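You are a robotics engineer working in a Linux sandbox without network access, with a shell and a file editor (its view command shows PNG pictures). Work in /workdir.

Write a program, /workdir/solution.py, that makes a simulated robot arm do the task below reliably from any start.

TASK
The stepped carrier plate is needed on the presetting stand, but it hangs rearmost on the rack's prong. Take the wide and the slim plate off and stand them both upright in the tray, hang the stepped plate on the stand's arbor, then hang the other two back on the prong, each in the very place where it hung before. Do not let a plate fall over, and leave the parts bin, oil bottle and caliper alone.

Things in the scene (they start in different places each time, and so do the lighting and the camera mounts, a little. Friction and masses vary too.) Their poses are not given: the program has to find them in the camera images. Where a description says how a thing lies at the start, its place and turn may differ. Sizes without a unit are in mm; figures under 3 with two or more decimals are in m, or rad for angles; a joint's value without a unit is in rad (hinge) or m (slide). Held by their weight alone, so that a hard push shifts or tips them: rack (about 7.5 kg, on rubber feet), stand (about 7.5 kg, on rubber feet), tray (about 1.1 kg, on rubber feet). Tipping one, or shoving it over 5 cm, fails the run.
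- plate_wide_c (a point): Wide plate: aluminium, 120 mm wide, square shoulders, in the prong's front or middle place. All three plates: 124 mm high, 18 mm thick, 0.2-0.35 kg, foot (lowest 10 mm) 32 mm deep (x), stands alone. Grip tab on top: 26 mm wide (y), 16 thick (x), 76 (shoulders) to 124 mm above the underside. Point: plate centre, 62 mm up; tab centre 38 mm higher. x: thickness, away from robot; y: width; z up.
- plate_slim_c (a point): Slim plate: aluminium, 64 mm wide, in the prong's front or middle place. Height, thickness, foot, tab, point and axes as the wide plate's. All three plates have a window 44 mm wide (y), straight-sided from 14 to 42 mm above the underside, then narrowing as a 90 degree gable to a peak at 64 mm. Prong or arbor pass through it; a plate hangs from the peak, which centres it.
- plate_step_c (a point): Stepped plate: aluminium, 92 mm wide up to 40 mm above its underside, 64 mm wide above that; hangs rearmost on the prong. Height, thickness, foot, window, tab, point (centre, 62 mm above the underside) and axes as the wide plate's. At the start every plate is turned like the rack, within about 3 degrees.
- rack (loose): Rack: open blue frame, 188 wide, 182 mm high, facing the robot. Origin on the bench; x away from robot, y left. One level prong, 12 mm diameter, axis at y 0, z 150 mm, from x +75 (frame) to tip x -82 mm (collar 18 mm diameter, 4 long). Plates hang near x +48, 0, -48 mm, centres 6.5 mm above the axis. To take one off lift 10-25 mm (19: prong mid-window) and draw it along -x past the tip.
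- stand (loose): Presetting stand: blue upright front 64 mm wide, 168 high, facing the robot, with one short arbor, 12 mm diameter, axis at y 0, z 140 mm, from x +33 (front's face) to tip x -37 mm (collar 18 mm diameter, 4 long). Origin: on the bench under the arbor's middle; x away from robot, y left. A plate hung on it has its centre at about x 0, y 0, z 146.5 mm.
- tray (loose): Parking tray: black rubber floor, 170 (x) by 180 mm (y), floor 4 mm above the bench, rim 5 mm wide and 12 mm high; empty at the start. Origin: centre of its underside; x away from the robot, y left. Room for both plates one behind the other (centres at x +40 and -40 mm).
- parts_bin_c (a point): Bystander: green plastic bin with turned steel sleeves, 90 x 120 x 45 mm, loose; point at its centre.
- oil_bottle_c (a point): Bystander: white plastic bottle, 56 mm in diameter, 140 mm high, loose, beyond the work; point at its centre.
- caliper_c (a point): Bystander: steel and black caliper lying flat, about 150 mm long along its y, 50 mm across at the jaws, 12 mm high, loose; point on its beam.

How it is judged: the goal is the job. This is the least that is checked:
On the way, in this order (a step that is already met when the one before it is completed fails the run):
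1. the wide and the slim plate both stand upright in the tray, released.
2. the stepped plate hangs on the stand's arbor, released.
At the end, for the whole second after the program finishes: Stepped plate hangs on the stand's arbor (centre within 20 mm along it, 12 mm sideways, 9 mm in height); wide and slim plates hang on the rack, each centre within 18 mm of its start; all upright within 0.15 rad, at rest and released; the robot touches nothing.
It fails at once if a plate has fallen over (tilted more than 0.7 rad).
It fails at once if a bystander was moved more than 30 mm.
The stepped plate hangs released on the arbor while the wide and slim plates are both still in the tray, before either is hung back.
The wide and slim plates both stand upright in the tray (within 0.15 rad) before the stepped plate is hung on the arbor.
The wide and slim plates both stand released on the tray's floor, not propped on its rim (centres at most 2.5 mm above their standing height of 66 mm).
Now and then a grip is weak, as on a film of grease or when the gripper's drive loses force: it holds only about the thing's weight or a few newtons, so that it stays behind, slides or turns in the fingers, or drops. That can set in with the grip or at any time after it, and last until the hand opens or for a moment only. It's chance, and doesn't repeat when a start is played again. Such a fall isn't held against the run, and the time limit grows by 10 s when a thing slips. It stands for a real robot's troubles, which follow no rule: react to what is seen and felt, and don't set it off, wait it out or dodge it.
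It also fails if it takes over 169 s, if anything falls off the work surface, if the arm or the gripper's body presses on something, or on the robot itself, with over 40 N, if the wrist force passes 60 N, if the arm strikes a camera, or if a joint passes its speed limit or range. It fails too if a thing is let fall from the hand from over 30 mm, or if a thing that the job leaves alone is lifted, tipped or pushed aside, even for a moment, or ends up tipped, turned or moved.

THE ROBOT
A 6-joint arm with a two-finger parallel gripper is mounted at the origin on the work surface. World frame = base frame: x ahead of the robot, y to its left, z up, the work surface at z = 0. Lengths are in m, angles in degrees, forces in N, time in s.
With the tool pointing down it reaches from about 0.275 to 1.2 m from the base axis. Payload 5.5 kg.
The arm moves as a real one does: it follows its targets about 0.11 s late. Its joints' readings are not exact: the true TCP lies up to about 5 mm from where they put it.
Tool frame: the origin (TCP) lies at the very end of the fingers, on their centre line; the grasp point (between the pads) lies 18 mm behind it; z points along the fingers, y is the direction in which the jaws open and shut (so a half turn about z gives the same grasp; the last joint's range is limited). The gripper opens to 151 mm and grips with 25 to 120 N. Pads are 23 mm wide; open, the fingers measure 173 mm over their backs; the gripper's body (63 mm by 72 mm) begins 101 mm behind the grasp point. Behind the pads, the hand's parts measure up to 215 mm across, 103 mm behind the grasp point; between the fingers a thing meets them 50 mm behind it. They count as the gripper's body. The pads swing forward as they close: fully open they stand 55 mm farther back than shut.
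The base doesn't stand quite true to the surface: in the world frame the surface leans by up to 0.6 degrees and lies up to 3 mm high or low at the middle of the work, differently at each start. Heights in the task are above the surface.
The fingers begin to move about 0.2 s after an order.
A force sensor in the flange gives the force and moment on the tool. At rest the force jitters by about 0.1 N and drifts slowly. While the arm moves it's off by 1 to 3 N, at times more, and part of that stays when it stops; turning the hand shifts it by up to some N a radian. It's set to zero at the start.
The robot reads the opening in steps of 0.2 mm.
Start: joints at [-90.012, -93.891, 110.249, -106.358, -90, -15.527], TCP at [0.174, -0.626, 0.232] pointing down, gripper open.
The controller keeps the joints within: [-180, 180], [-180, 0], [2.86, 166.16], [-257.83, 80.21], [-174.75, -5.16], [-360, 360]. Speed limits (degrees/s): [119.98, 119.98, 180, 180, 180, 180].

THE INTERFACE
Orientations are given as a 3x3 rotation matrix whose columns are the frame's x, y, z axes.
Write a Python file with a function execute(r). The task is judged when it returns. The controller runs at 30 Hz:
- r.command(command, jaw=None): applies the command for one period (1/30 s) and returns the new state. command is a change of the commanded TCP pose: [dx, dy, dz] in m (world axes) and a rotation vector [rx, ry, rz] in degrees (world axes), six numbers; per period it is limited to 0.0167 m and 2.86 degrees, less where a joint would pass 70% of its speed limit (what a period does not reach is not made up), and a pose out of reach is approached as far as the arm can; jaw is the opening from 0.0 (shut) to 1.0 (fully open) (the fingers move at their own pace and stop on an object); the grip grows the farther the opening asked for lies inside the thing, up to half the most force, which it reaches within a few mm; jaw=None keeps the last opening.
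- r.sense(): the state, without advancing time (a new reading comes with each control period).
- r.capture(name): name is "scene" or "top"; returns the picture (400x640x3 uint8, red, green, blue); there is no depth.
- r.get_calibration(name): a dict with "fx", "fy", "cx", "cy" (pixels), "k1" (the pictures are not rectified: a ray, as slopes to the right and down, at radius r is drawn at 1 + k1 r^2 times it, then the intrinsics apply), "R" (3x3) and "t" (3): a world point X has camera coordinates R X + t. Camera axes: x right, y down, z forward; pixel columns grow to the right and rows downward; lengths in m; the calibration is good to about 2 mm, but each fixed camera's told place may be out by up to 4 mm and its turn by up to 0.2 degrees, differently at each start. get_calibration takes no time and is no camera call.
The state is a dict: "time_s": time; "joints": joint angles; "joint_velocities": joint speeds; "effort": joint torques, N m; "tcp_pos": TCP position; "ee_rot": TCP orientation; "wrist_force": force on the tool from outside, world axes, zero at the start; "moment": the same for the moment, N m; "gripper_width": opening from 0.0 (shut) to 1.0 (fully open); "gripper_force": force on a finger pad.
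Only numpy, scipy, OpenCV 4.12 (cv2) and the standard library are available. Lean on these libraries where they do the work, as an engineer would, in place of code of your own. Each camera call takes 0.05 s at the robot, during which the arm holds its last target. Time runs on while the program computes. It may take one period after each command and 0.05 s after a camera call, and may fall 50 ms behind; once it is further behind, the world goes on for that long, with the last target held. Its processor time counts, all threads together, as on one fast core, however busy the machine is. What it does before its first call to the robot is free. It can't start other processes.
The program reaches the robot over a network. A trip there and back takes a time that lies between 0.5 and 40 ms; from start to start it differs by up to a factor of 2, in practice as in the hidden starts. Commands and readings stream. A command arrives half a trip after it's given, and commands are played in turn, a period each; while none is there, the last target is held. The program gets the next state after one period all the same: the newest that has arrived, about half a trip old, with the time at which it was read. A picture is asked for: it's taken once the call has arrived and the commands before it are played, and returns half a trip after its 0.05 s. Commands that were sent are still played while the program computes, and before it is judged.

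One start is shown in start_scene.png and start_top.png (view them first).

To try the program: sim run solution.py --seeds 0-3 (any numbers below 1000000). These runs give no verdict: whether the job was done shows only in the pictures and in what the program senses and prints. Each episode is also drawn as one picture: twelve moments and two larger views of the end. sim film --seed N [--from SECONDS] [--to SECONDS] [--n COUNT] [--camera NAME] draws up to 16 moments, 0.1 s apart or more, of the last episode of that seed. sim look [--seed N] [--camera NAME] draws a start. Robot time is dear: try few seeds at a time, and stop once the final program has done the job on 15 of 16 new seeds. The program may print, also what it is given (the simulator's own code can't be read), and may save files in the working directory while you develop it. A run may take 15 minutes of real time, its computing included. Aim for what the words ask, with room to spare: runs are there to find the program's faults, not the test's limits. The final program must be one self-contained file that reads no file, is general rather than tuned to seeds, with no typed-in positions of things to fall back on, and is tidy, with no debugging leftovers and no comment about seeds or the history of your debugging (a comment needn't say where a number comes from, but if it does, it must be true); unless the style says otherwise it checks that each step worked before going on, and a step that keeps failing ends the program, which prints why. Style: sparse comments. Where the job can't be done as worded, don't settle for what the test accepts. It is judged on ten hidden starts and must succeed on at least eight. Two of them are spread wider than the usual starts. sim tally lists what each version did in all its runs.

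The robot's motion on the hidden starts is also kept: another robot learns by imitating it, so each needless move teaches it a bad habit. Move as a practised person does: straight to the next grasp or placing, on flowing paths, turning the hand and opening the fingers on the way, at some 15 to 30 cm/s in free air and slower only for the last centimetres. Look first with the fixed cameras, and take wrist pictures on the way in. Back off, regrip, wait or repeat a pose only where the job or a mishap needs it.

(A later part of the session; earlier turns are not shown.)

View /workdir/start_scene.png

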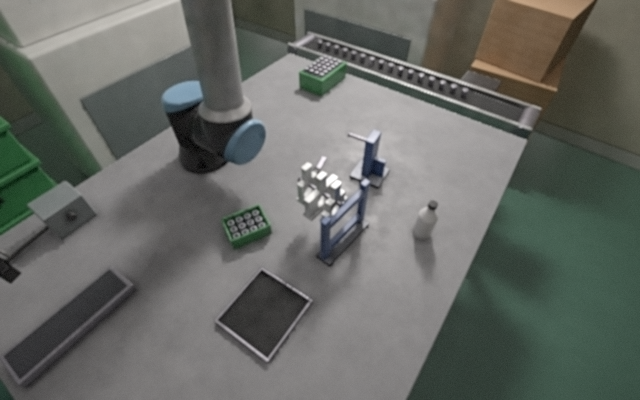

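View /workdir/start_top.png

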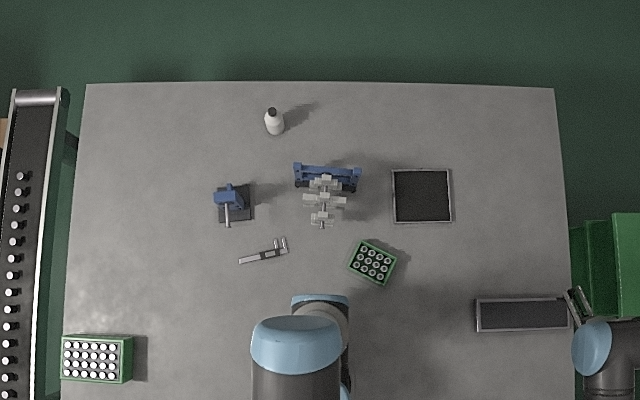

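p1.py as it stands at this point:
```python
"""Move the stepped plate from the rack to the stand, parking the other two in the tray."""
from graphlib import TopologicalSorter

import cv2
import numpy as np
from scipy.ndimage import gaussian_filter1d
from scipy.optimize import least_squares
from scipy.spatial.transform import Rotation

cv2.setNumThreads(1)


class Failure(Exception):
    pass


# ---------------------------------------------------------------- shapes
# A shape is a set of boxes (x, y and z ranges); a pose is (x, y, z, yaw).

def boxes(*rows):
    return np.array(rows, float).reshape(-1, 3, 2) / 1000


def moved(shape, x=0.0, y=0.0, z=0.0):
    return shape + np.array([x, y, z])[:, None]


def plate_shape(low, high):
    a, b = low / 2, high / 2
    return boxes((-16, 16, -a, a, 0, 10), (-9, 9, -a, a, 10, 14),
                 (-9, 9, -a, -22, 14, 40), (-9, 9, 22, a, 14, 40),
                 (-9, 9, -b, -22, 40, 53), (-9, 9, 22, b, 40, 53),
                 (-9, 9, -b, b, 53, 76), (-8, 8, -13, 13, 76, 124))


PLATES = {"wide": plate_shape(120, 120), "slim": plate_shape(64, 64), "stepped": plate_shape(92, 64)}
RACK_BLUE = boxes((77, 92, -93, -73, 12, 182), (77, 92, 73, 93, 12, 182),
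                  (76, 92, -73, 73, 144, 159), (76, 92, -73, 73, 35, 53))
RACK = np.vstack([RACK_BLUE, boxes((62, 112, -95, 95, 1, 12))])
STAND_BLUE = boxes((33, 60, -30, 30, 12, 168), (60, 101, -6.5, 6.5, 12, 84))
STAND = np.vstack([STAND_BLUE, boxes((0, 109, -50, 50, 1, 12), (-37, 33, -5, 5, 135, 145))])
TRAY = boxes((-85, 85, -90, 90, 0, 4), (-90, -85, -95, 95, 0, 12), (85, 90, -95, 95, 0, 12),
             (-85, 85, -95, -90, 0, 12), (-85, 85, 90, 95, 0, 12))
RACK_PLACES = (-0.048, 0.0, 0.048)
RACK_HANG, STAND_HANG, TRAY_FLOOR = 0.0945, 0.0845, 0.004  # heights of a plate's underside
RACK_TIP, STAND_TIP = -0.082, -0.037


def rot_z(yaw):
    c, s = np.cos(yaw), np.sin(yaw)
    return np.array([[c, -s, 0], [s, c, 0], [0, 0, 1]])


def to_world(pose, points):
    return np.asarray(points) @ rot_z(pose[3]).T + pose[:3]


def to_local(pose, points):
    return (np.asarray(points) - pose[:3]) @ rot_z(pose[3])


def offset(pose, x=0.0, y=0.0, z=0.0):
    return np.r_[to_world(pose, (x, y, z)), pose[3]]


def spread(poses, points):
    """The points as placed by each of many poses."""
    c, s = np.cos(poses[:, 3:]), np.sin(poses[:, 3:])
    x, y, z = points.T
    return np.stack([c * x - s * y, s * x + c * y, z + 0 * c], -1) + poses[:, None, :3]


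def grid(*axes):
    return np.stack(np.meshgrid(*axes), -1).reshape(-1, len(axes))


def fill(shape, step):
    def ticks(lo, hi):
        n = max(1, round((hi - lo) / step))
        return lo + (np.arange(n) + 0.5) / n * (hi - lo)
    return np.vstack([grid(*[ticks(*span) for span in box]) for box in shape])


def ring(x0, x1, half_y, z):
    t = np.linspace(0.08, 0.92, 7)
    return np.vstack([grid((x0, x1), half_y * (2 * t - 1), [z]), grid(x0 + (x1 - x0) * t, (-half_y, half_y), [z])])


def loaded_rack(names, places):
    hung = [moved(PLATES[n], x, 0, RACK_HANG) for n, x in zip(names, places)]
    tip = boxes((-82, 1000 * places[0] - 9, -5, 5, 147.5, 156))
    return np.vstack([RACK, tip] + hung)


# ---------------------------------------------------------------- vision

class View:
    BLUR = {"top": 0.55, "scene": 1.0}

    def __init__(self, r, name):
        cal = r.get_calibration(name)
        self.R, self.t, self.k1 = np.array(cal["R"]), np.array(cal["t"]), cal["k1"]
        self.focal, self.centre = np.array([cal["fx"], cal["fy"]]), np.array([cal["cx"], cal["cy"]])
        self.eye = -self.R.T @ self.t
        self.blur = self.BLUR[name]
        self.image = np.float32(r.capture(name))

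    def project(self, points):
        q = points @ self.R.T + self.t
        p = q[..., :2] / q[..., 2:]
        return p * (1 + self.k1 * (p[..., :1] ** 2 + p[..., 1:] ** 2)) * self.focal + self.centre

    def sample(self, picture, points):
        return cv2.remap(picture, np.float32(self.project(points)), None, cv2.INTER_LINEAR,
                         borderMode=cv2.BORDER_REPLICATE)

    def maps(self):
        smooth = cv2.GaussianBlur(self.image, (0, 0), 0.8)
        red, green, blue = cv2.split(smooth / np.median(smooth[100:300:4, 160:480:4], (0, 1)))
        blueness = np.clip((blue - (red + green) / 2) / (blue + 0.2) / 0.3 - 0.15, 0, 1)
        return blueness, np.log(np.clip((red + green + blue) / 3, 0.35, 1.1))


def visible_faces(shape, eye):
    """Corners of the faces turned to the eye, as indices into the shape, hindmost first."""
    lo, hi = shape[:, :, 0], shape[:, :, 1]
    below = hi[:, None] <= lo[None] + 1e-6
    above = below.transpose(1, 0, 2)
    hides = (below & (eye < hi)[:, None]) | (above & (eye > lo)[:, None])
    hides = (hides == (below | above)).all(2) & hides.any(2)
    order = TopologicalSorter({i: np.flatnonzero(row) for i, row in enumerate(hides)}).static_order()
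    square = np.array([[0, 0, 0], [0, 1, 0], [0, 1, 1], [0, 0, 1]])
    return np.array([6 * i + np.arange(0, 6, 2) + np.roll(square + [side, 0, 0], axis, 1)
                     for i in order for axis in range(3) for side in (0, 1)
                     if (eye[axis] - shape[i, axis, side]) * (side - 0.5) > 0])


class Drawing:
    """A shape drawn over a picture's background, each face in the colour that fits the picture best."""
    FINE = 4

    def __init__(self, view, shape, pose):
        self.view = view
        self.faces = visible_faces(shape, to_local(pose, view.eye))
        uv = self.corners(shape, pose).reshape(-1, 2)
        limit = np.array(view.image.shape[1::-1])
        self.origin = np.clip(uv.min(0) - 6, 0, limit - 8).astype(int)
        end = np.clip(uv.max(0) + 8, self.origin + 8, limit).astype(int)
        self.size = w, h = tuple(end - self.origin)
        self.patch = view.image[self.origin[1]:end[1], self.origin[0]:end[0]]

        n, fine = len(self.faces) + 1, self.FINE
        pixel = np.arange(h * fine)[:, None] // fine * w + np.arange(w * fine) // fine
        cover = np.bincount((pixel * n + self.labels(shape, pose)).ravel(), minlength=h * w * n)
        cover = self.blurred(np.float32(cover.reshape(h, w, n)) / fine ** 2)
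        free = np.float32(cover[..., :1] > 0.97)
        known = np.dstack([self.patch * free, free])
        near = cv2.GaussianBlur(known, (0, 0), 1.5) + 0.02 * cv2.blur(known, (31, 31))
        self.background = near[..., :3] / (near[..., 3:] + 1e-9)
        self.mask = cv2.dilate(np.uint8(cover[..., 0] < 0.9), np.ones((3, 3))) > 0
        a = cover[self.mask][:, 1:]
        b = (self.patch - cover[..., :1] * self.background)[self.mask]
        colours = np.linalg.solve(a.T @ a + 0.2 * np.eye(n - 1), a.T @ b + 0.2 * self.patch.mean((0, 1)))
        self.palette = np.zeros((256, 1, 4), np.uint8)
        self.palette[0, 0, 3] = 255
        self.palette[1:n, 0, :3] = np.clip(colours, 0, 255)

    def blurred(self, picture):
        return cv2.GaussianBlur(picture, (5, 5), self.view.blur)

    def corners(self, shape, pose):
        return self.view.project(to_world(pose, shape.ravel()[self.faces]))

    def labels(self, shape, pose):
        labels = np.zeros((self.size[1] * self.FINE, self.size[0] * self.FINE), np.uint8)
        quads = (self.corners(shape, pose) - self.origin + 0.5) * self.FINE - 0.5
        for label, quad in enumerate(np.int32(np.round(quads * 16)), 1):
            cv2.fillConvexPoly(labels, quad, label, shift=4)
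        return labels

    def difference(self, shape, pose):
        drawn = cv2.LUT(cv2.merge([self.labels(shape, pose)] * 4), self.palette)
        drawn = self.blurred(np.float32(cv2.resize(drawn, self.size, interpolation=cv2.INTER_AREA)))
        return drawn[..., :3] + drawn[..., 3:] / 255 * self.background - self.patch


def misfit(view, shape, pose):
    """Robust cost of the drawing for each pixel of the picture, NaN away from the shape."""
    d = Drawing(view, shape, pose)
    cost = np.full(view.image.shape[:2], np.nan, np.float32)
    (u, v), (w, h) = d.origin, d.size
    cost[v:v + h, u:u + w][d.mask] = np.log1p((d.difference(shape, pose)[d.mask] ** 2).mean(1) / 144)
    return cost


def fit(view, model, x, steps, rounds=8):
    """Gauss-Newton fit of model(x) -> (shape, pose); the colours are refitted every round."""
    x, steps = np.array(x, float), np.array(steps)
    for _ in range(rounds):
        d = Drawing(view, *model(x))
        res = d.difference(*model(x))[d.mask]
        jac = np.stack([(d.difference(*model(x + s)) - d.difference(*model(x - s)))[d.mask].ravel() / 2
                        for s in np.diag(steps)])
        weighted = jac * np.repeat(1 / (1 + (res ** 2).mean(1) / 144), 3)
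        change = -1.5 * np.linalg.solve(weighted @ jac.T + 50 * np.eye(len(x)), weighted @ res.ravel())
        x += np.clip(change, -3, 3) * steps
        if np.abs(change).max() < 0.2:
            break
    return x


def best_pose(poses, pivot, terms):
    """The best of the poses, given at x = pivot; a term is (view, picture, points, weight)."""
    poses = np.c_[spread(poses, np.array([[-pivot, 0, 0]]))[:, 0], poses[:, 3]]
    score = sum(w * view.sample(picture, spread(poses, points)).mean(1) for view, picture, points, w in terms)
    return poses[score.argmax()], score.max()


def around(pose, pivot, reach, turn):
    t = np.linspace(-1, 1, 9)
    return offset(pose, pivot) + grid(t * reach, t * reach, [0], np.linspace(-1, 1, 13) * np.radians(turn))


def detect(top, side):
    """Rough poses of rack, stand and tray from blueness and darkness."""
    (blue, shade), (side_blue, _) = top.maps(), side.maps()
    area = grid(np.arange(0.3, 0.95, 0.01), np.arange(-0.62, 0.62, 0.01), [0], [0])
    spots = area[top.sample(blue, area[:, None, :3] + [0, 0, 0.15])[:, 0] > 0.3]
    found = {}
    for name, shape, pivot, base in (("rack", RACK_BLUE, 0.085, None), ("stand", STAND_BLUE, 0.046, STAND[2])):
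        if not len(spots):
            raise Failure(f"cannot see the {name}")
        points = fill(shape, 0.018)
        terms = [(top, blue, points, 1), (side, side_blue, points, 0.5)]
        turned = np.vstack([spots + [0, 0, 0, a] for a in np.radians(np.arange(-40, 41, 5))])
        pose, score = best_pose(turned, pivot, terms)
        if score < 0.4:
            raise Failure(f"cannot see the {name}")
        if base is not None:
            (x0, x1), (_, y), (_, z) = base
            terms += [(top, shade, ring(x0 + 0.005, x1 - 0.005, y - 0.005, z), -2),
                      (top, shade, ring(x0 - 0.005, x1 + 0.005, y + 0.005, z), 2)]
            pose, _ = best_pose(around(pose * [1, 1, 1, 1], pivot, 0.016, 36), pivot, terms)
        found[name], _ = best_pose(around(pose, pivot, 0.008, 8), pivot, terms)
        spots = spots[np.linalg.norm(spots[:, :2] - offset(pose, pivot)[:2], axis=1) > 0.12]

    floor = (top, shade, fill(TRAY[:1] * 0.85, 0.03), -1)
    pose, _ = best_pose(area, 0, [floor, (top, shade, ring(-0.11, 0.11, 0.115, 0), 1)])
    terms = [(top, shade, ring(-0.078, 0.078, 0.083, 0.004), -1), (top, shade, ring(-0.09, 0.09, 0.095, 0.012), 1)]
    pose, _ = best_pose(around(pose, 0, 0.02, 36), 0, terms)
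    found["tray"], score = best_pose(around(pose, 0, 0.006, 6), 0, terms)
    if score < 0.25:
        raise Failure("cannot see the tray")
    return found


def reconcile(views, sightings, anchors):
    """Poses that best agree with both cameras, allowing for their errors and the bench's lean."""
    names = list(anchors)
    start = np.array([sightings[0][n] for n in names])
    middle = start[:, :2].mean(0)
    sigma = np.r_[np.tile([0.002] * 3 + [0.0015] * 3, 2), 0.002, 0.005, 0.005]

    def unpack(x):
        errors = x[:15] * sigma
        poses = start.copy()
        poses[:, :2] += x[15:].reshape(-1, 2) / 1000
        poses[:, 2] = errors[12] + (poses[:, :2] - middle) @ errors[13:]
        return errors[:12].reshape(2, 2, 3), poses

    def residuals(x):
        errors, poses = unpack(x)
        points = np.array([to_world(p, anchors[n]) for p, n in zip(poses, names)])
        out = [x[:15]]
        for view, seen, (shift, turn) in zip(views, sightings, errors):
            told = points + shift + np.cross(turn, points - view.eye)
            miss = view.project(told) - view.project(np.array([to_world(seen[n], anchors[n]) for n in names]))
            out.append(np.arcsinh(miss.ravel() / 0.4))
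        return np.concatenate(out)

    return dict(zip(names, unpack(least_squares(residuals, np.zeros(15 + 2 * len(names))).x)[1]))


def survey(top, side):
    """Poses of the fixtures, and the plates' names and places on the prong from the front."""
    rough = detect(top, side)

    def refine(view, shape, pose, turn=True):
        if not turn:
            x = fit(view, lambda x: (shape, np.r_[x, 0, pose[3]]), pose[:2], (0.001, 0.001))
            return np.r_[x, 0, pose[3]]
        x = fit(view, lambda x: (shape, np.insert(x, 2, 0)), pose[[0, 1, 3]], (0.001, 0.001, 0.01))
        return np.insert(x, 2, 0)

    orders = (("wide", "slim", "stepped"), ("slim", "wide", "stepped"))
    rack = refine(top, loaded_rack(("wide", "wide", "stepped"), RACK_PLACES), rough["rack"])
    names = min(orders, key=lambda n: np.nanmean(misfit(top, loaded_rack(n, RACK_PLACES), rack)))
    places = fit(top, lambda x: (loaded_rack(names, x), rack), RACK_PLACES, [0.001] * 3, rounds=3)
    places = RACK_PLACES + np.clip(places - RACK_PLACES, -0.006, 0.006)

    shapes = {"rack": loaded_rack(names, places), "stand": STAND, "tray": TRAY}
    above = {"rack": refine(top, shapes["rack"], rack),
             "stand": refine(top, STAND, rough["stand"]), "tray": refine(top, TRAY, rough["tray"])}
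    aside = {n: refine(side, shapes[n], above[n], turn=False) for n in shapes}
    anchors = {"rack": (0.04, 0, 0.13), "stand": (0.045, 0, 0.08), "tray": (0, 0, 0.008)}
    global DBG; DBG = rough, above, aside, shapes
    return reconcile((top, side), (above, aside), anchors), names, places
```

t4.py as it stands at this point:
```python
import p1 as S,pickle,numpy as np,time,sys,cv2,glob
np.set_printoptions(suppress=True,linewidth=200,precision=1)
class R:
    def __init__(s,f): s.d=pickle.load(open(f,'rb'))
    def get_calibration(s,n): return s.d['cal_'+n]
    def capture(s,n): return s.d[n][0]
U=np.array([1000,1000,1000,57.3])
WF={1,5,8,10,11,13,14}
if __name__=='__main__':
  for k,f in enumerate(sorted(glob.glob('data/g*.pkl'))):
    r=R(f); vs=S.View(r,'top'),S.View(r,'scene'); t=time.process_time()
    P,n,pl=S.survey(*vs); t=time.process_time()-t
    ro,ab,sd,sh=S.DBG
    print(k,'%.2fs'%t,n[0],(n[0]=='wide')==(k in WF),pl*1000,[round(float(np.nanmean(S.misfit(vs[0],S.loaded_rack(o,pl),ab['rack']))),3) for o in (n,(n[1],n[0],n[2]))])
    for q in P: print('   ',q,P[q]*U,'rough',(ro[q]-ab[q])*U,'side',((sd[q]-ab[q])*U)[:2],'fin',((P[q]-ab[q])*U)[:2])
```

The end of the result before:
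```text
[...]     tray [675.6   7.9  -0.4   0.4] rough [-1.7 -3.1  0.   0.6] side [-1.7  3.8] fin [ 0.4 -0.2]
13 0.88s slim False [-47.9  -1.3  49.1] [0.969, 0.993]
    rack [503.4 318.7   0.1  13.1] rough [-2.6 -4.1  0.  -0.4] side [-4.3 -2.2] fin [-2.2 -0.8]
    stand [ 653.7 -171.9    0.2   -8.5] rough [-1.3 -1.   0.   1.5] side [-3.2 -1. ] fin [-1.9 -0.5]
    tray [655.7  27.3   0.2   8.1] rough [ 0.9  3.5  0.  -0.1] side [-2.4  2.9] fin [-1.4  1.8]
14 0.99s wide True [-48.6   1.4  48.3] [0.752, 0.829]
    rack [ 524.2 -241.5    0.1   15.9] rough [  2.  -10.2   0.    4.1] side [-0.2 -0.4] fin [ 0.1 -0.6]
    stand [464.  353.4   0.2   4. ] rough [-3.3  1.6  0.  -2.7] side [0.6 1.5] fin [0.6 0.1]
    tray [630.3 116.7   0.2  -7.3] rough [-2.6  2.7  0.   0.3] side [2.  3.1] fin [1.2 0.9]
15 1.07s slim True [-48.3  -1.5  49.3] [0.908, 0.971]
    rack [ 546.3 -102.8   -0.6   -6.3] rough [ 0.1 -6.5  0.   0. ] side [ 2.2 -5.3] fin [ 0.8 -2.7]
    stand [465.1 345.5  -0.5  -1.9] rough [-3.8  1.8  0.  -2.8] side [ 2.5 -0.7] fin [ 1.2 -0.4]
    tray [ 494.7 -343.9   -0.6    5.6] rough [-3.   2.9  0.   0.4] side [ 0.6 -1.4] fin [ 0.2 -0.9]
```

```bash
cd /workdir; cat > t5.py <<'E'
from t4 import *
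def tray(a,b,h=12): return S.boxes((-a,a,-b,b,0,4),(-a-5,-a,-b-5,b+5,0,h),(a,a+5,-b-5,b+5,0,h),(-a,a,-b-5,-b,0,h),(-a,a,b,b+5,0,h))
for k in (1,3,5,8,9,10):
    r=R('data/g%02d.pkl'%k); vs=S.View(r,'top'),S.View(r,'scene'); p=S.detect(*vs)['tray']
    for v in vs: print(k,S.fit(v,lambda x:(tray(*x[3:]),np.insert(x[:3],2,0)),np.r_[p[[0,1,3]],82,87],[.001,.001,.01,1,1],15)[3:])
E
python3 t5.py
```

```text
1 [83.1 85.3]
1 [76.9 84.6]
3 [81.7 86.9]
3 [77.1 81.8]
5 [80.7 87.2]
5 [82.4 87. ]
8 [81.1 86.1]
8 [82.2 84.9]
9 [80.7 84.6]
9 [80.6 86.3]
10 [82.2 85.4]
10 [81.1 84.3]
```

```bash
cd /workdir; python3 - <<'E'
s=open('p1.py').read()
s=s.replace('''TRAY = boxes((-85, 85, -90, 90, 0, 4), (-90, -85, -95, 95, 0, 12), (85, 90, -95, 95, 0, 12),
             (-85, 85, -95, -90, 0, 12), (-85, 85, 90, 95, 0, 12))''','''TRAY = boxes((-80, 80, -85, 85, 0, 4), (-85, -80, -90, 90, 0, 12), (80, 85, -90, 90, 0, 12),
             (-80, 80, -90, -85, 0, 12), (-80, 80, 85, 90, 0, 12))''')
s=s.replace("ring(-0.078, 0.078, 0.083, 0.004), -1), (top, shade, ring(-0.09, 0.09, 0.095, 0.012), 1)","ring(-0.074, 0.074, 0.079, 0.004), -1), (top, shade, ring(-0.085, 0.085, 0.09, 0.012), 1)")
s=s.replace("pose * [1, 1, 1, 1]","pose")
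a=s.index("class Drawing"); b=s.index("    def blurred")
s=s[:a]+'''class Drawing:
    """A shape drawn over a picture's background, each face in the colour that fits the picture best."""
    FINE = 4

    def __init__(self, view, shape, pose):
        self.view = view
        uv = view.project(to_world(pose, np.vstack([grid(*box) for box in shape])))
        limit = np.array(view.image.shape[1::-1])
        self.origin = np.clip(uv.min(0) - 6, 0, limit - 8).astype(int)
        end = np.clip(uv.max(0) + 8, self.origin + 8, limit).astype(int)
        self.size = tuple(end - self.origin)
        self.patch = view.image[self.origin[1]:end[1], self.origin[0]:end[0]]

        cover = self.cover(shape, pose)
        free = np.float32(cover[..., :1] > 0.97)
        known = np.dstack([self.patch * free, free])
        near = cv2.GaussianBlur(known, (0, 0), 1.5) + 0.02 * cv2.blur(known, (41, 41))
        self.background = near[..., :3] / (near[..., 3:] + 1e-9)
        self.mask = cv2.dilate(np.uint8(cover[..., 0] < 0.9), np.ones((3, 3))) > 0
        self.paint(cover)

    def cover(self, shape, pose):
        """Each pixel's shares of background and of every face."""
        self.faces = visible_faces(shape, to_local(pose, self.view.eye))
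        (w, h), n, fine = self.size, len(self.faces) + 1, self.FINE
        pixel = np.arange(h * fine)[:, None] // fine * w + np.arange(w * fine) // fine
        counts = np.bincount((pixel * n + self.labels(shape, pose)).ravel(), minlength=h * w * n)
        return self.blurred(np.float32(counts.reshape(h, w, n)) / fine ** 2)

    def paint(self, cover):
        a = cover[self.mask][:, 1:]
        b = (self.patch - cover[..., :1] * self.background)[self.mask]
        colours = np.linalg.solve(a.T @ a + 0.2 * np.eye(a.shape[1]), a.T @ b + 0.2 * self.patch.mean((0, 1)))
        self.palette = np.zeros((256, 1, 4), np.uint8)
        self.palette[0, 0, 3] = 255
        self.palette[1:len(colours) + 1, 0, :3] = np.clip(colours, 0, 255)

    def misfit(self, shape, pose):
        """How badly another shape, lying within this one's outline, explains the same pixels."""
        self.paint(self.cover(shape, pose))
        return np.log1p((self.difference(shape, pose) ** 2).mean(1) / 144).sum()

'''+s[b:]
s=s.replace("return drawn[..., :3] + drawn[..., 3:] / 255 * self.background - self.patch","return (drawn[..., :3] + drawn[..., 3:] / 255 * self.background - self.patch)[self.mask]")
s=s.replace("d.difference(*model(x))[d.mask]","d.difference(*model(x))").replace("d.difference(*model(x - s)))[d.mask]","d.difference(*model(x - s)))")
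a=s.index("def misfit(view"); b=s.index("def fit(")
s=s[:a]+s[b:]
a=s.index("    orders = (("); b=s.index("    places = fit(top")
s=s[:a]+'''    either = loaded_rack(("wide", "wide", "stepped"), RACK_PLACES)
    rack = refine(top, either, rough["rack"])
    outline = Drawing(top, either, rack)
    names = min((("wide", "slim", "stepped"), ("slim", "wide", "stepped")),
                key=lambda order: outline.misfit(loaded_rack(order, RACK_PLACES), rack))
'''+s[b:]
s=s.replace("DBG = rough, above, aside, shapes","DBG = rough, above, aside, shapes, outline, rack")
open('p1.py','w').write(s)
t=open('t4.py').read()
t=t.replace("ro,ab,sd,sh=","ro,ab,sd,sh,ol,rk=").replace("round(float(np.nanmean(S.misfit(vs[0],S.loaded_rack(o,pl),ab['rack']))),3)","round(ol.misfit(S.loaded_rack(o,S.RACK_PLACES),rk))")
open('t4.py','w').write(t)
E
OMP_NUM_THREADS=1 python3 t4.py | grep -v -E "rack|stand"
cat > p2.py <<'E'


# ---------------------------------------------------------------- paths
# The hand's pose is that of the TCP, pointing down, with its jaws along the pose's y axis.

DT = 1 / 30
FREE_SPEED, PRONG_SPEED, TOUCH_SPEED, ACCELERATION = 0.28, 0.10, 0.02, 0.7
GRIP = 0.087  # TCP above the underside of a held plate
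LIFT = 0.019
STROKE, TAB, OPEN = 0.151, 0.026, 0.060
UP = np.array([0, 0, 1.0, 0])

HAND_POINTS = np.vstack([grid((-0.012, 0.012), (-0.04, -0.028, 0.028, 0.04), (0, 0.025)),
                         grid((-0.025, 0.025), (-0.07, -0.03, 0, 0.03, 0.07), [0.07]),
                         grid((-0.035, 0.035), (-0.09, -0.03, 0.03, 0.09), [0.11])])
LOAD_POINTS = np.vstack([grid((-0.016, 0.016), np.linspace(-0.06, 0.06, 7), [0]),
                         grid((-0.009, 0.009), np.linspace(-0.06, 0.06, 5), (0.038, 0.076))]) - [0, 0, GRIP]
PLATE_BULK = boxes((-16, 16, -60, 60, 0, 10), (-9, 9, -60, 60, 10, 76), (-8, 8, -13, 13, 76, 124))
RACK_BULK = boxes((62, 112, -95, 95, 0, 182), (-82, 75, -9, 9, 141, 159))
STAND_BULK = boxes((33, 101, -32, 32, 0, 168), (-37, 33, -9, 9, 131, 149))
LOW_THINGS = 0.05  # height of all that lies about on the bench


def line(a, b, speed):
    """A path is rows of x, y, z, yaw and speed limit."""
    n = max(2, int(np.linalg.norm((b - a)[:3]) / 0.001))
    return np.c_[np.linspace(a, b, n), np.full(n, speed)]


def bezier(points, n):
    t = np.linspace(0, 1, n)[:, None]
    a, b, c, d = points
    return (1 - t) ** 3 * a + 3 * (1 - t) ** 2 * t * b + 3 * (1 - t) * t ** 2 * c + t ** 3 * d


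def bend(a, corner, b, speed):
    return np.c_[bezier((a, corner, corner, b), 30), np.full(30, speed)]


def clearance(points, obstacles):
    least = np.full(points.shape[:-1], np.inf, np.float32)
    for shape, pose in obstacles:
        local = np.float32(to_local(pose, points)).T
        for box in np.float32(shape):
            gaps = [np.maximum(np.abs(c - (lo + hi) / 2) - (hi - lo) / 2, 0) ** 2 for c, (lo, hi) in zip(local, box)]
            least = np.minimum(least, sum(gaps).T)
    return np.sqrt(least)


def transfer(a, leave, b, arrive, body, obstacles, tray):
    """A smooth path from a to b, bowed upward or toward the robot no more than the obstacles need."""
    def curve(back, up, n):
        t = np.linspace(0, 1, n)[:, None]
        ease = t * t * (3 - 2 * t)
        return bezier((a, a + leave, b + arrive, b), n) + 4 * ease * (1 - ease) * np.array([-back, 0, up, 0])

    bows = grid((0, 0.03, 0.06, 0.1), (0, 0.025, 0.05, 0.08, 0.12, 0.16))
    curves = np.array([curve(*bow, 32) for bow in bows])
    points = spread(curves.reshape(-1, 4), body)
    off_tray = (np.abs(to_local(tray, points)[..., :2]) > (0.085, 0.09)).any(-1)
    gap = np.minimum(clearance(points, obstacles), np.where(off_tray, points[..., 2] - LOW_THINGS, 1))
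    gap = gap.min(1).reshape(len(bows), -1)
    length = np.linalg.norm(np.diff(curves[..., :3], axis=1), axis=2).sum(1)
    cramped = np.maximum(0.33 - np.linalg.norm(curves[..., :2], axis=2), 0).sum(1)
    best = np.argmin(length + 400 * (np.maximum(0.028 - gap, 0) ** 2).sum(1) + 10 * cramped)
    if gap[best].min() <= 0:
        raise Failure("no free path")
    print('bow', bows[best], gap[best].min().round(3))
    return np.c_[curve(*bows[best], 300), np.full(300, FREE_SPEED)]


def timed(*pieces):
    """The poses, one a period, that run through the pieces from rest to rest."""
    path = np.vstack(pieces)
    path = path[np.r_[True, np.linalg.norm(np.diff(path[:, :3], axis=0), axis=1) > 1e-7]]
    if len(path) < 2:
        return path[:, :4]
    along = np.r_[0, np.cumsum(np.linalg.norm(np.diff(path[:, :3], axis=0), axis=1))]
    s, ds = np.linspace(0, along[-1], max(5, int(along[-1] / 0.001)), retstep=True)
    path = np.column_stack([np.interp(s, along, column) for column in path.T])
    curvature = np.linalg.norm(gaussian_filter1d(np.gradient(path[:, :3], ds, axis=0), 2, axis=0, order=1), axis=1) / ds
    v2 = np.minimum(path[:, 4] ** 2, ACCELERATION / (curvature + 1e-6))
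    v2[[0, -1]] = 0
    ramp = 2 * ACCELERATION * s
    v = np.sqrt(np.maximum(np.minimum(np.minimum.accumulate(v2 - ramp) + ramp,
                                      np.minimum.accumulate((v2 + ramp)[::-1])[::-1] - ramp), 0))
    t = np.r_[0, np.cumsum(2 * ds / (v[1:] + v[:-1]))]
    ticks = np.arange(-DT, t[-1] + 3 * DT, DT)
    poses = np.column_stack([np.interp(ticks, t, column) for column in path.T[:4]])
    return gaussian_filter1d(poses, 1.0, axis=0, mode="nearest", radius=2)


# ---------------------------------------------------------------- arm

class Arm:
    def __init__(self, r):
        self.r = r
        self.state = r.sense()
        self.rotation = Rotation.from_matrix(self.state["ee_rot"])
        self.target = self.pose()
        self.jaw = STROKE * self.state["gripper_width"]

    def pose(self):
        x_axis = np.asarray(self.state["ee_rot"])[:, 0]
        return np.r_[self.state["tcp_pos"], np.arctan2(x_axis[1], x_axis[0])]

    def force(self):
        """Force on the hand, along the hand's own horizontal axes and upward."""
        return np.asarray(self.state["wrist_force"]) @ rot_z(self.target[3])

    def width(self):
        return STROKE * self.state["gripper_width"]

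    def step(self, pose=None, jaw=None):
        pose = self.target if pose is None else pose
        self.jaw = self.jaw if jaw is None else jaw
        rotation = Rotation.from_euler("xz", [np.pi, pose[3]])
        turn = (rotation * self.rotation.inv()).as_rotvec(degrees=True)
        self.state = self.r.command(np.r_[(pose - self.target)[:3], turn], jaw=self.jaw / STROKE)
        self.target, self.rotation = np.array(pose), rotation

    def rest(self, periods):
        for _ in range(periods):
            self.step()

    def follow(self, poses, stop=lambda: False):
        for pose in poses:
            self.step(pose)
            if stop():
                return False
        return True


class Job:
    def __init__(self, r):
        self.r = r
        fixtures, self.names, places = survey(View(r, "top"), View(r, "scene"))
        self.rack, self.stand, self.tray = fixtures["rack"], fixtures["stand"], fixtures["tray"]
        self.home = {n: offset(self.rack, x, 0, RACK_HANG + GRIP) for n, x in zip(self.names, places)}
        self.at = dict(self.home)
        self.arm = Arm(r)
        print(fixtures, self.names, places)

    def obstacles(self, without=None):
        plates = [(moved(PLATE_BULK, z=-GRIP), pose) for n, pose in self.at.items() if n != without]
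        return plates + [(RACK_BULK, self.rack), (STAND_BULK, self.stand)]

    def mark(self, s):
        getattr(self.r, 'mark', print)(s)

    def reach(self, name):
        self.mark('reach ' + name)
        arm, goal = self.arm, self.at[name]
        start, over = arm.target + 0.015 * UP, goal + 0.03 * UP
        arm.jaw = OPEN
        path = transfer(start, 0.09 * UP, over, 0.08 * UP, HAND_POINTS, self.obstacles(), self.tray)
        arm.follow(timed(line(arm.target, start, 0.15), path, line(over, goal, 0.08)))

    def grip(self, name):
        self.mark('grip')
        arm = self.arm
        arm.rest(3)
        for w in np.linspace(0.04, 0.018, 20):
            arm.step(jaw=w)
        arm.rest(12)

    def gate(self, fixture, tip, pose):
        return offset(pose, tip - 0.035 - to_local(fixture, pose[:3])[0], 0, LIFT)

    def carry(self, name, source, goal, fixture):
        self.mark('carry')
        arm = self.arm
        tips = lambda f: RACK_TIP if f is self.rack else STAND_TIP
        here = arm.target
        if source is self.tray:
            a, leave = here + 0.02 * UP, 0.1 * UP
            out = [line(here, a, 0.08)]
        else:
            a = self.gate(source, tips(source), here)
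            leave = offset(a, -0.05) - a
            out = [line(here, here + 0.011 * UP, 0.05), bend(here + 0.011 * UP, here + LIFT * UP, offset(here, -0.008, 0, LIFT), 0.06),
                   line(offset(here, -0.008, 0, LIFT), a, PRONG_SPEED)]
        if fixture is self.tray:
            b, arrive = goal + 0.03 * UP, 0.1 * UP
            near = goal + 0.012 * UP
            into = [line(b, near, 0.08)]
        else:
            b = self.gate(fixture, tips(fixture), goal)
            arrive = offset(b, -0.05) - b
            near = goal + 0.011 * UP
            into = [line(b, offset(goal, -0.008, 0, LIFT), 0.07), bend(offset(goal, -0.008, 0, LIFT), goal + LIFT * UP, near, 0.05)]
        path = transfer(a, leave, b, arrive, np.vstack([HAND_POINTS, LOAD_POINTS]), self.obstacles(name), self.tray)
        poses = timed(*out, path, *into, line(near, goal - 0.015 * UP, TOUCH_SPEED))
        k = np.argmin(np.linalg.norm(poses - near, axis=1))
        arm.follow(poses[:k])
        self.mark('lower')
        base = arm.force()
        arm.follow(poses[k:], lambda: arm.force()[2] - base[2] > 4)
        self.mark('touch')
        p = arm.target.copy(); p[2] = arm.pose()[2]
        arm.step(p)
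        arm.rest(6)
        print(name, 'dz', (arm.target - goal)[2].round(4))
        self.at[name] = arm.target.copy()
        self.mark('open')
        arm.step(jaw=OPEN)
        arm.rest(14)

    def move(self, name, source, goal, fixture):
        self.reach(name)
        self.grip(name)
        self.carry(name, source, goal, fixture)

    def run(self):
        front, middle, rear = self.names
        self.move(front, self.rack, offset(self.tray, 0.04, 0, TRAY_FLOOR + GRIP), self.tray)
        self.move(middle, self.rack, offset(self.tray, -0.04, 0, TRAY_FLOOR + GRIP), self.tray)
        self.move(rear, self.rack, offset(self.stand, 0, 0, STAND_HANG + GRIP), self.stand)
        self.move(middle, self.tray, self.home[middle], self.rack)
        self.move(front, self.tray, self.home[front], self.rack)
        self.arm.follow(timed(line(self.arm.target, self.arm.target + 0.07 * UP, 0.2)))


def execute(r):
    try:
        Job(r).run()
    except Failure as reason:
        print("Stopped:", reason)
E
cat > wrap.py <<'E'


_execute = execute
def execute(r):
    import pickle, zlib
    class P:
        log=[]; marks=[]; pics=[]; cmd=np.zeros(3)
        def sense(s): return r.sense()
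        def get_calibration(s,n): return r.get_calibration(n)
        def capture(s,n):
            im=r.capture(n); s.pics.append((n,len(s.log),im)); return im
        def mark(s,m): s.marks.append((len(s.log),m))
        def command(s,c,jaw=None):
            st=r.command(c,jaw=jaw); s.cmd=s.cmd+np.array(c[:3]); s.log.append({**st,'cmd':s.cmd,'jaw':jaw}); return st
    p=P(); cal={n:r.get_calibration(n) for n in ('top','scene')}
    tag='%04x'%(zlib.crc32(np.array(cal['top']['t']).tobytes())&0xffff); print('log',tag)
    try:
        _execute(p)
        p.capture('top'); p.capture('scene')
    finally: pickle.dump((p.log,p.marks,p.pics,cal),open('data/L%s.pk'%tag,'wb'))
E
cat > plot.py <<'E'
import pickle,sys,numpy as np,cv2
def load(tag):
    log,marks,pics,cal=pickle.load(open('data/L%s.pk'%tag,'rb'))
    A={k:np.array([l[k] for l in log]) for k in log[0]}
    A['yaw']=np.arctan2(A['ee_rot'][:,1,0],A['ee_rot'][:,0,0]); c,s=np.cos(A['yaw']),np.sin(A['yaw'])
    for k,n in (('wrist_force','F'),('moment','M')):
        f=A[k]; A[n]=np.c_[c*f[:,0]+s*f[:,1],-s*f[:,0]+c*f[:,1],f[:,2]]
    return A,marks,pics,cal
if __name__=='__main__':
    A,marks,_,_=load(sys.argv[1]); t=A['time_s']
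    t0,t1=(float(sys.argv[2]),float(sys.argv[3])) if len(sys.argv)>2 else (t[0],t[-1])
    k=(t>=t0)&(t<=t1); W,H=1900,230
    sp=np.linalg.norm(np.gradient(A['tcp_pos'],axis=0),axis=1)*30
    P=[('F',A['F']),('M',A['M']),('gripF',A['gripper_force'][:,None]),('width',np.c_[A['gripper_width'],A['jaw']].clip(0,.45)*151),('z,speed',np.c_[A['tcp_pos'][:,2],sp])]
    im=np.full((H*len(P),W,3),255,np.uint8); X=lambda t:(60+(t-t0)/(t1-t0)*(W-70))
    for i,(n,Y) in enumerate(P):
        lo,hi=Y[k].min(),Y[k].max()+1e-6; Yp=lambda y:H*i+H-12-(y-lo)/(hi-lo)*(H-30)
        for v in np.linspace(lo,hi,7):
            cv2.line(im,(60,int(Yp(v))),(W,int(Yp(v))),(225,)*3); cv2.putText(im,'%.3g'%v,(0,int(Yp(v))),0,.4,(0,0,0))
        cv2.putText(im,n,(70,H*i+15),0,.5,(0,0,0))
        for j in range(Y.shape[1]): cv2.polylines(im,[np.int32(np.c_[X(t[k]),Yp(Y[k,j])])],False,[(0,0,255),(0,150,0),(255,0,0)][j],1,cv2.LINE_AA)
    for q,(i,m) in enumerate(marks):
        tt=t[min(i,len(t)-1)]; x=int(X(tt)); cv2.line(im,(x,0),(x,im.shape[0]),(190,190,190)); cv2.putText(im,'%s %.1f'%(m,tt),(x,H*2+15+14*(q%5)),0,.4,(0,0,0))
    cv2.imwrite('pics/plot.png',im)
E
cat p1.py p2.py wrap.py > dev.py; sim run dev.py --seeds 1
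```

```text
0 0.93s slim True [-48.    0.1  48.2] [3580, 3741]
    tray [ 611.6 -108.6    0.7   -8.7] rough [ 1.2  1.6  0.  -0.3] side [-6.6 -0.1] fin [-3.7 -0.5]
1 1.07s wide True [-48.9   0.5  50.4] [2636, 3258]
    tray [499.6  96.1  -1.6   0.5] rough [0.4 1.2 0.  0.5] side [ 0.2 -1. ] fin [ 1.5 -2.7]
2 0.83s wide False [-49.7  -0.6  49.4] [2448, 2596]
    tray [464.3 176.9   1.   -6.1] rough [1.2 1.3 0.  0.1] side [-5.7  2.3] fin [-2.5 -0.4]
3 0.63s slim True [-48.   -0.1  48.1] [2436, 2799]
    tray [602.2 -62.2  -0.1   0.7] rough [2.6 0.9 0.  0.3] side [-0.1  0.1] fin [-0.1  0.2]
4 0.46s slim True [-47.6   0.3  48.4] [2335, 2751]
    tray [542.9 355.3   0.6  -0.8] rough [-0.1  0.9  0.  -0.2] side [-1.5  2.5] fin [-0.7  1.2]
5 0.70s wide True [-48.7  -0.7  49.8] [3045, 3513]
    tray [ 426.2 -177.4   -0.6   -4.6] rough [0.2 0.2 0.  0.6] side [3.7 1.8] fin [1.5 1.3]
6 0.46s slim True [-49.4   0.3  49.1] [2223, 2559]
    tray [ 501.5 -329.5    0.2    6.1] rough [ 0.9 -1.9  0.   0.9] side [1.3 3.6] fin [0.9 2.1]
7 0.45s slim True [-50.5   0.2  48.2] [3345, 4244]
    tray [497.2   0.6   0.4  -3.9] rough [1.2 0.3 0.  0.9] side [-0.7  2.5] fin [-0.1  0.8]
8 0.58s wide True [-49.7   0.9  48.5] [2781, 3784]
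    tray [ 530.3 -256.    -0.1   -4.2] rough [0.3 0.  0.  0.2] side [0.3 2. ] fin [0.6 0.5]
9 0.62s slim True [-48.1  -2.2  49.1] [2611, 2835]
    tray [477.  -83.8   0.6  -7.6] rough [-0.1  2.   0.  -0.4] side [-5.7  0.6] fin [-3.1  0.2]
10 0.50s wide True [-47.6   0.7  48.7] [2488, 2794]
    tray [535.   53.7   0.3  -2.9] rough [-0.1  1.   0.  -0.1] side [2.1 3.1] fin [1.4 1.6]
11 0.72s wide True [-49.8   0.3  48.4] [2527, 3057]
    tray [ 534.5 -217.8   -0.4    0.1] rough [ 1.3  0.1  0.  -1.1] side [ 2.1 -2.1] fin [ 0.8 -0.8]
12 0.71s slim True [-48.6   0.1  47.2] [2483, 3361]
    tray [670.5  12.1  -0.4   0.2] rough [ 1.5 -1.   0.  -0.2] side [ 0.7 -2. ] fin [ 0.4 -0.9]
13 0.76s wide True [-47.9  -0.9  49.1] [3509, 3987]
    tray [653.2  27.8   0.2   5.3] rough [ 1.6  0.6  0.  -0.3] side [-2.8 -0.1] fin [-1.6 -0.1]
14 0.84s wide True [-48.7   1.4  48.4] [3081, 3604]
    tray [634.9 116.6   0.2  -7.5] rough [ 2.  -0.   0.   0.5] side [0.4 1.2] fin [0.4 0.1]
seed 1: ran (47.42 s, 0.55 s of it while the program computed)
  peaks (forces smoothed over 0.04 s; joint_speed as a share of its limit): {'wrist_N': 14.71, 'joint_speed': 0.32}
  printed:
    log 0055
    {'rack': array([ 0.5568144 , -0.21388182, -0.00165143, -0.04931212]), 'stand': array([ 0.65014632,  0.30803383, -0.00165072, -0.02374645]), 'tray': array([ 0.49960593,  0.09619778, -0.00153272,  0.00853729])} ('wide', 'slim', 'stepped') [-0.04889576  0.000604    0.05036323]
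    bow [0.   0.05] 0.014
    bow [0. 0.] 0.026
    wide dz 0.0057
    bow [0.   0.12] 0.012
    bow [0. 0.] 0.026
    slim dz 0.0052
    bow [0.03 0.12] 0.012
    bow [0.   0.08] 0.026
    stepped dz 0.0035
    bow [0.   0.12] 0.013
    bow [0. 0.] 0.026
    slim dz 0.0114
    bow [0.   0.12] 0.012
    bow [0. 0.] 0.026
    wide dz 0.0129
seed 1 drawn, picture: /workdir/pics/film_17_1.png
1 run
Traceback (most recent call last):
  File "/workdir/t4.py", line 12, in <module>
    P,n,pl=S.survey(*vs); t=time.process_time()-t
           ~~~~~~~~^^^^^
  File "/workdir/p1.py", line 289, in survey
    rough = detect(top, side)
  File "/workdir/p1.py", line 256, in detect
    raise Failure("cannot see the tray")
p1.Failure: cannot see the tray
```

View /workdir/pics/film_17_1.png

```bash
cd /workdir; python3 plot.py 0055
```

View /workdir/pics/plot.png

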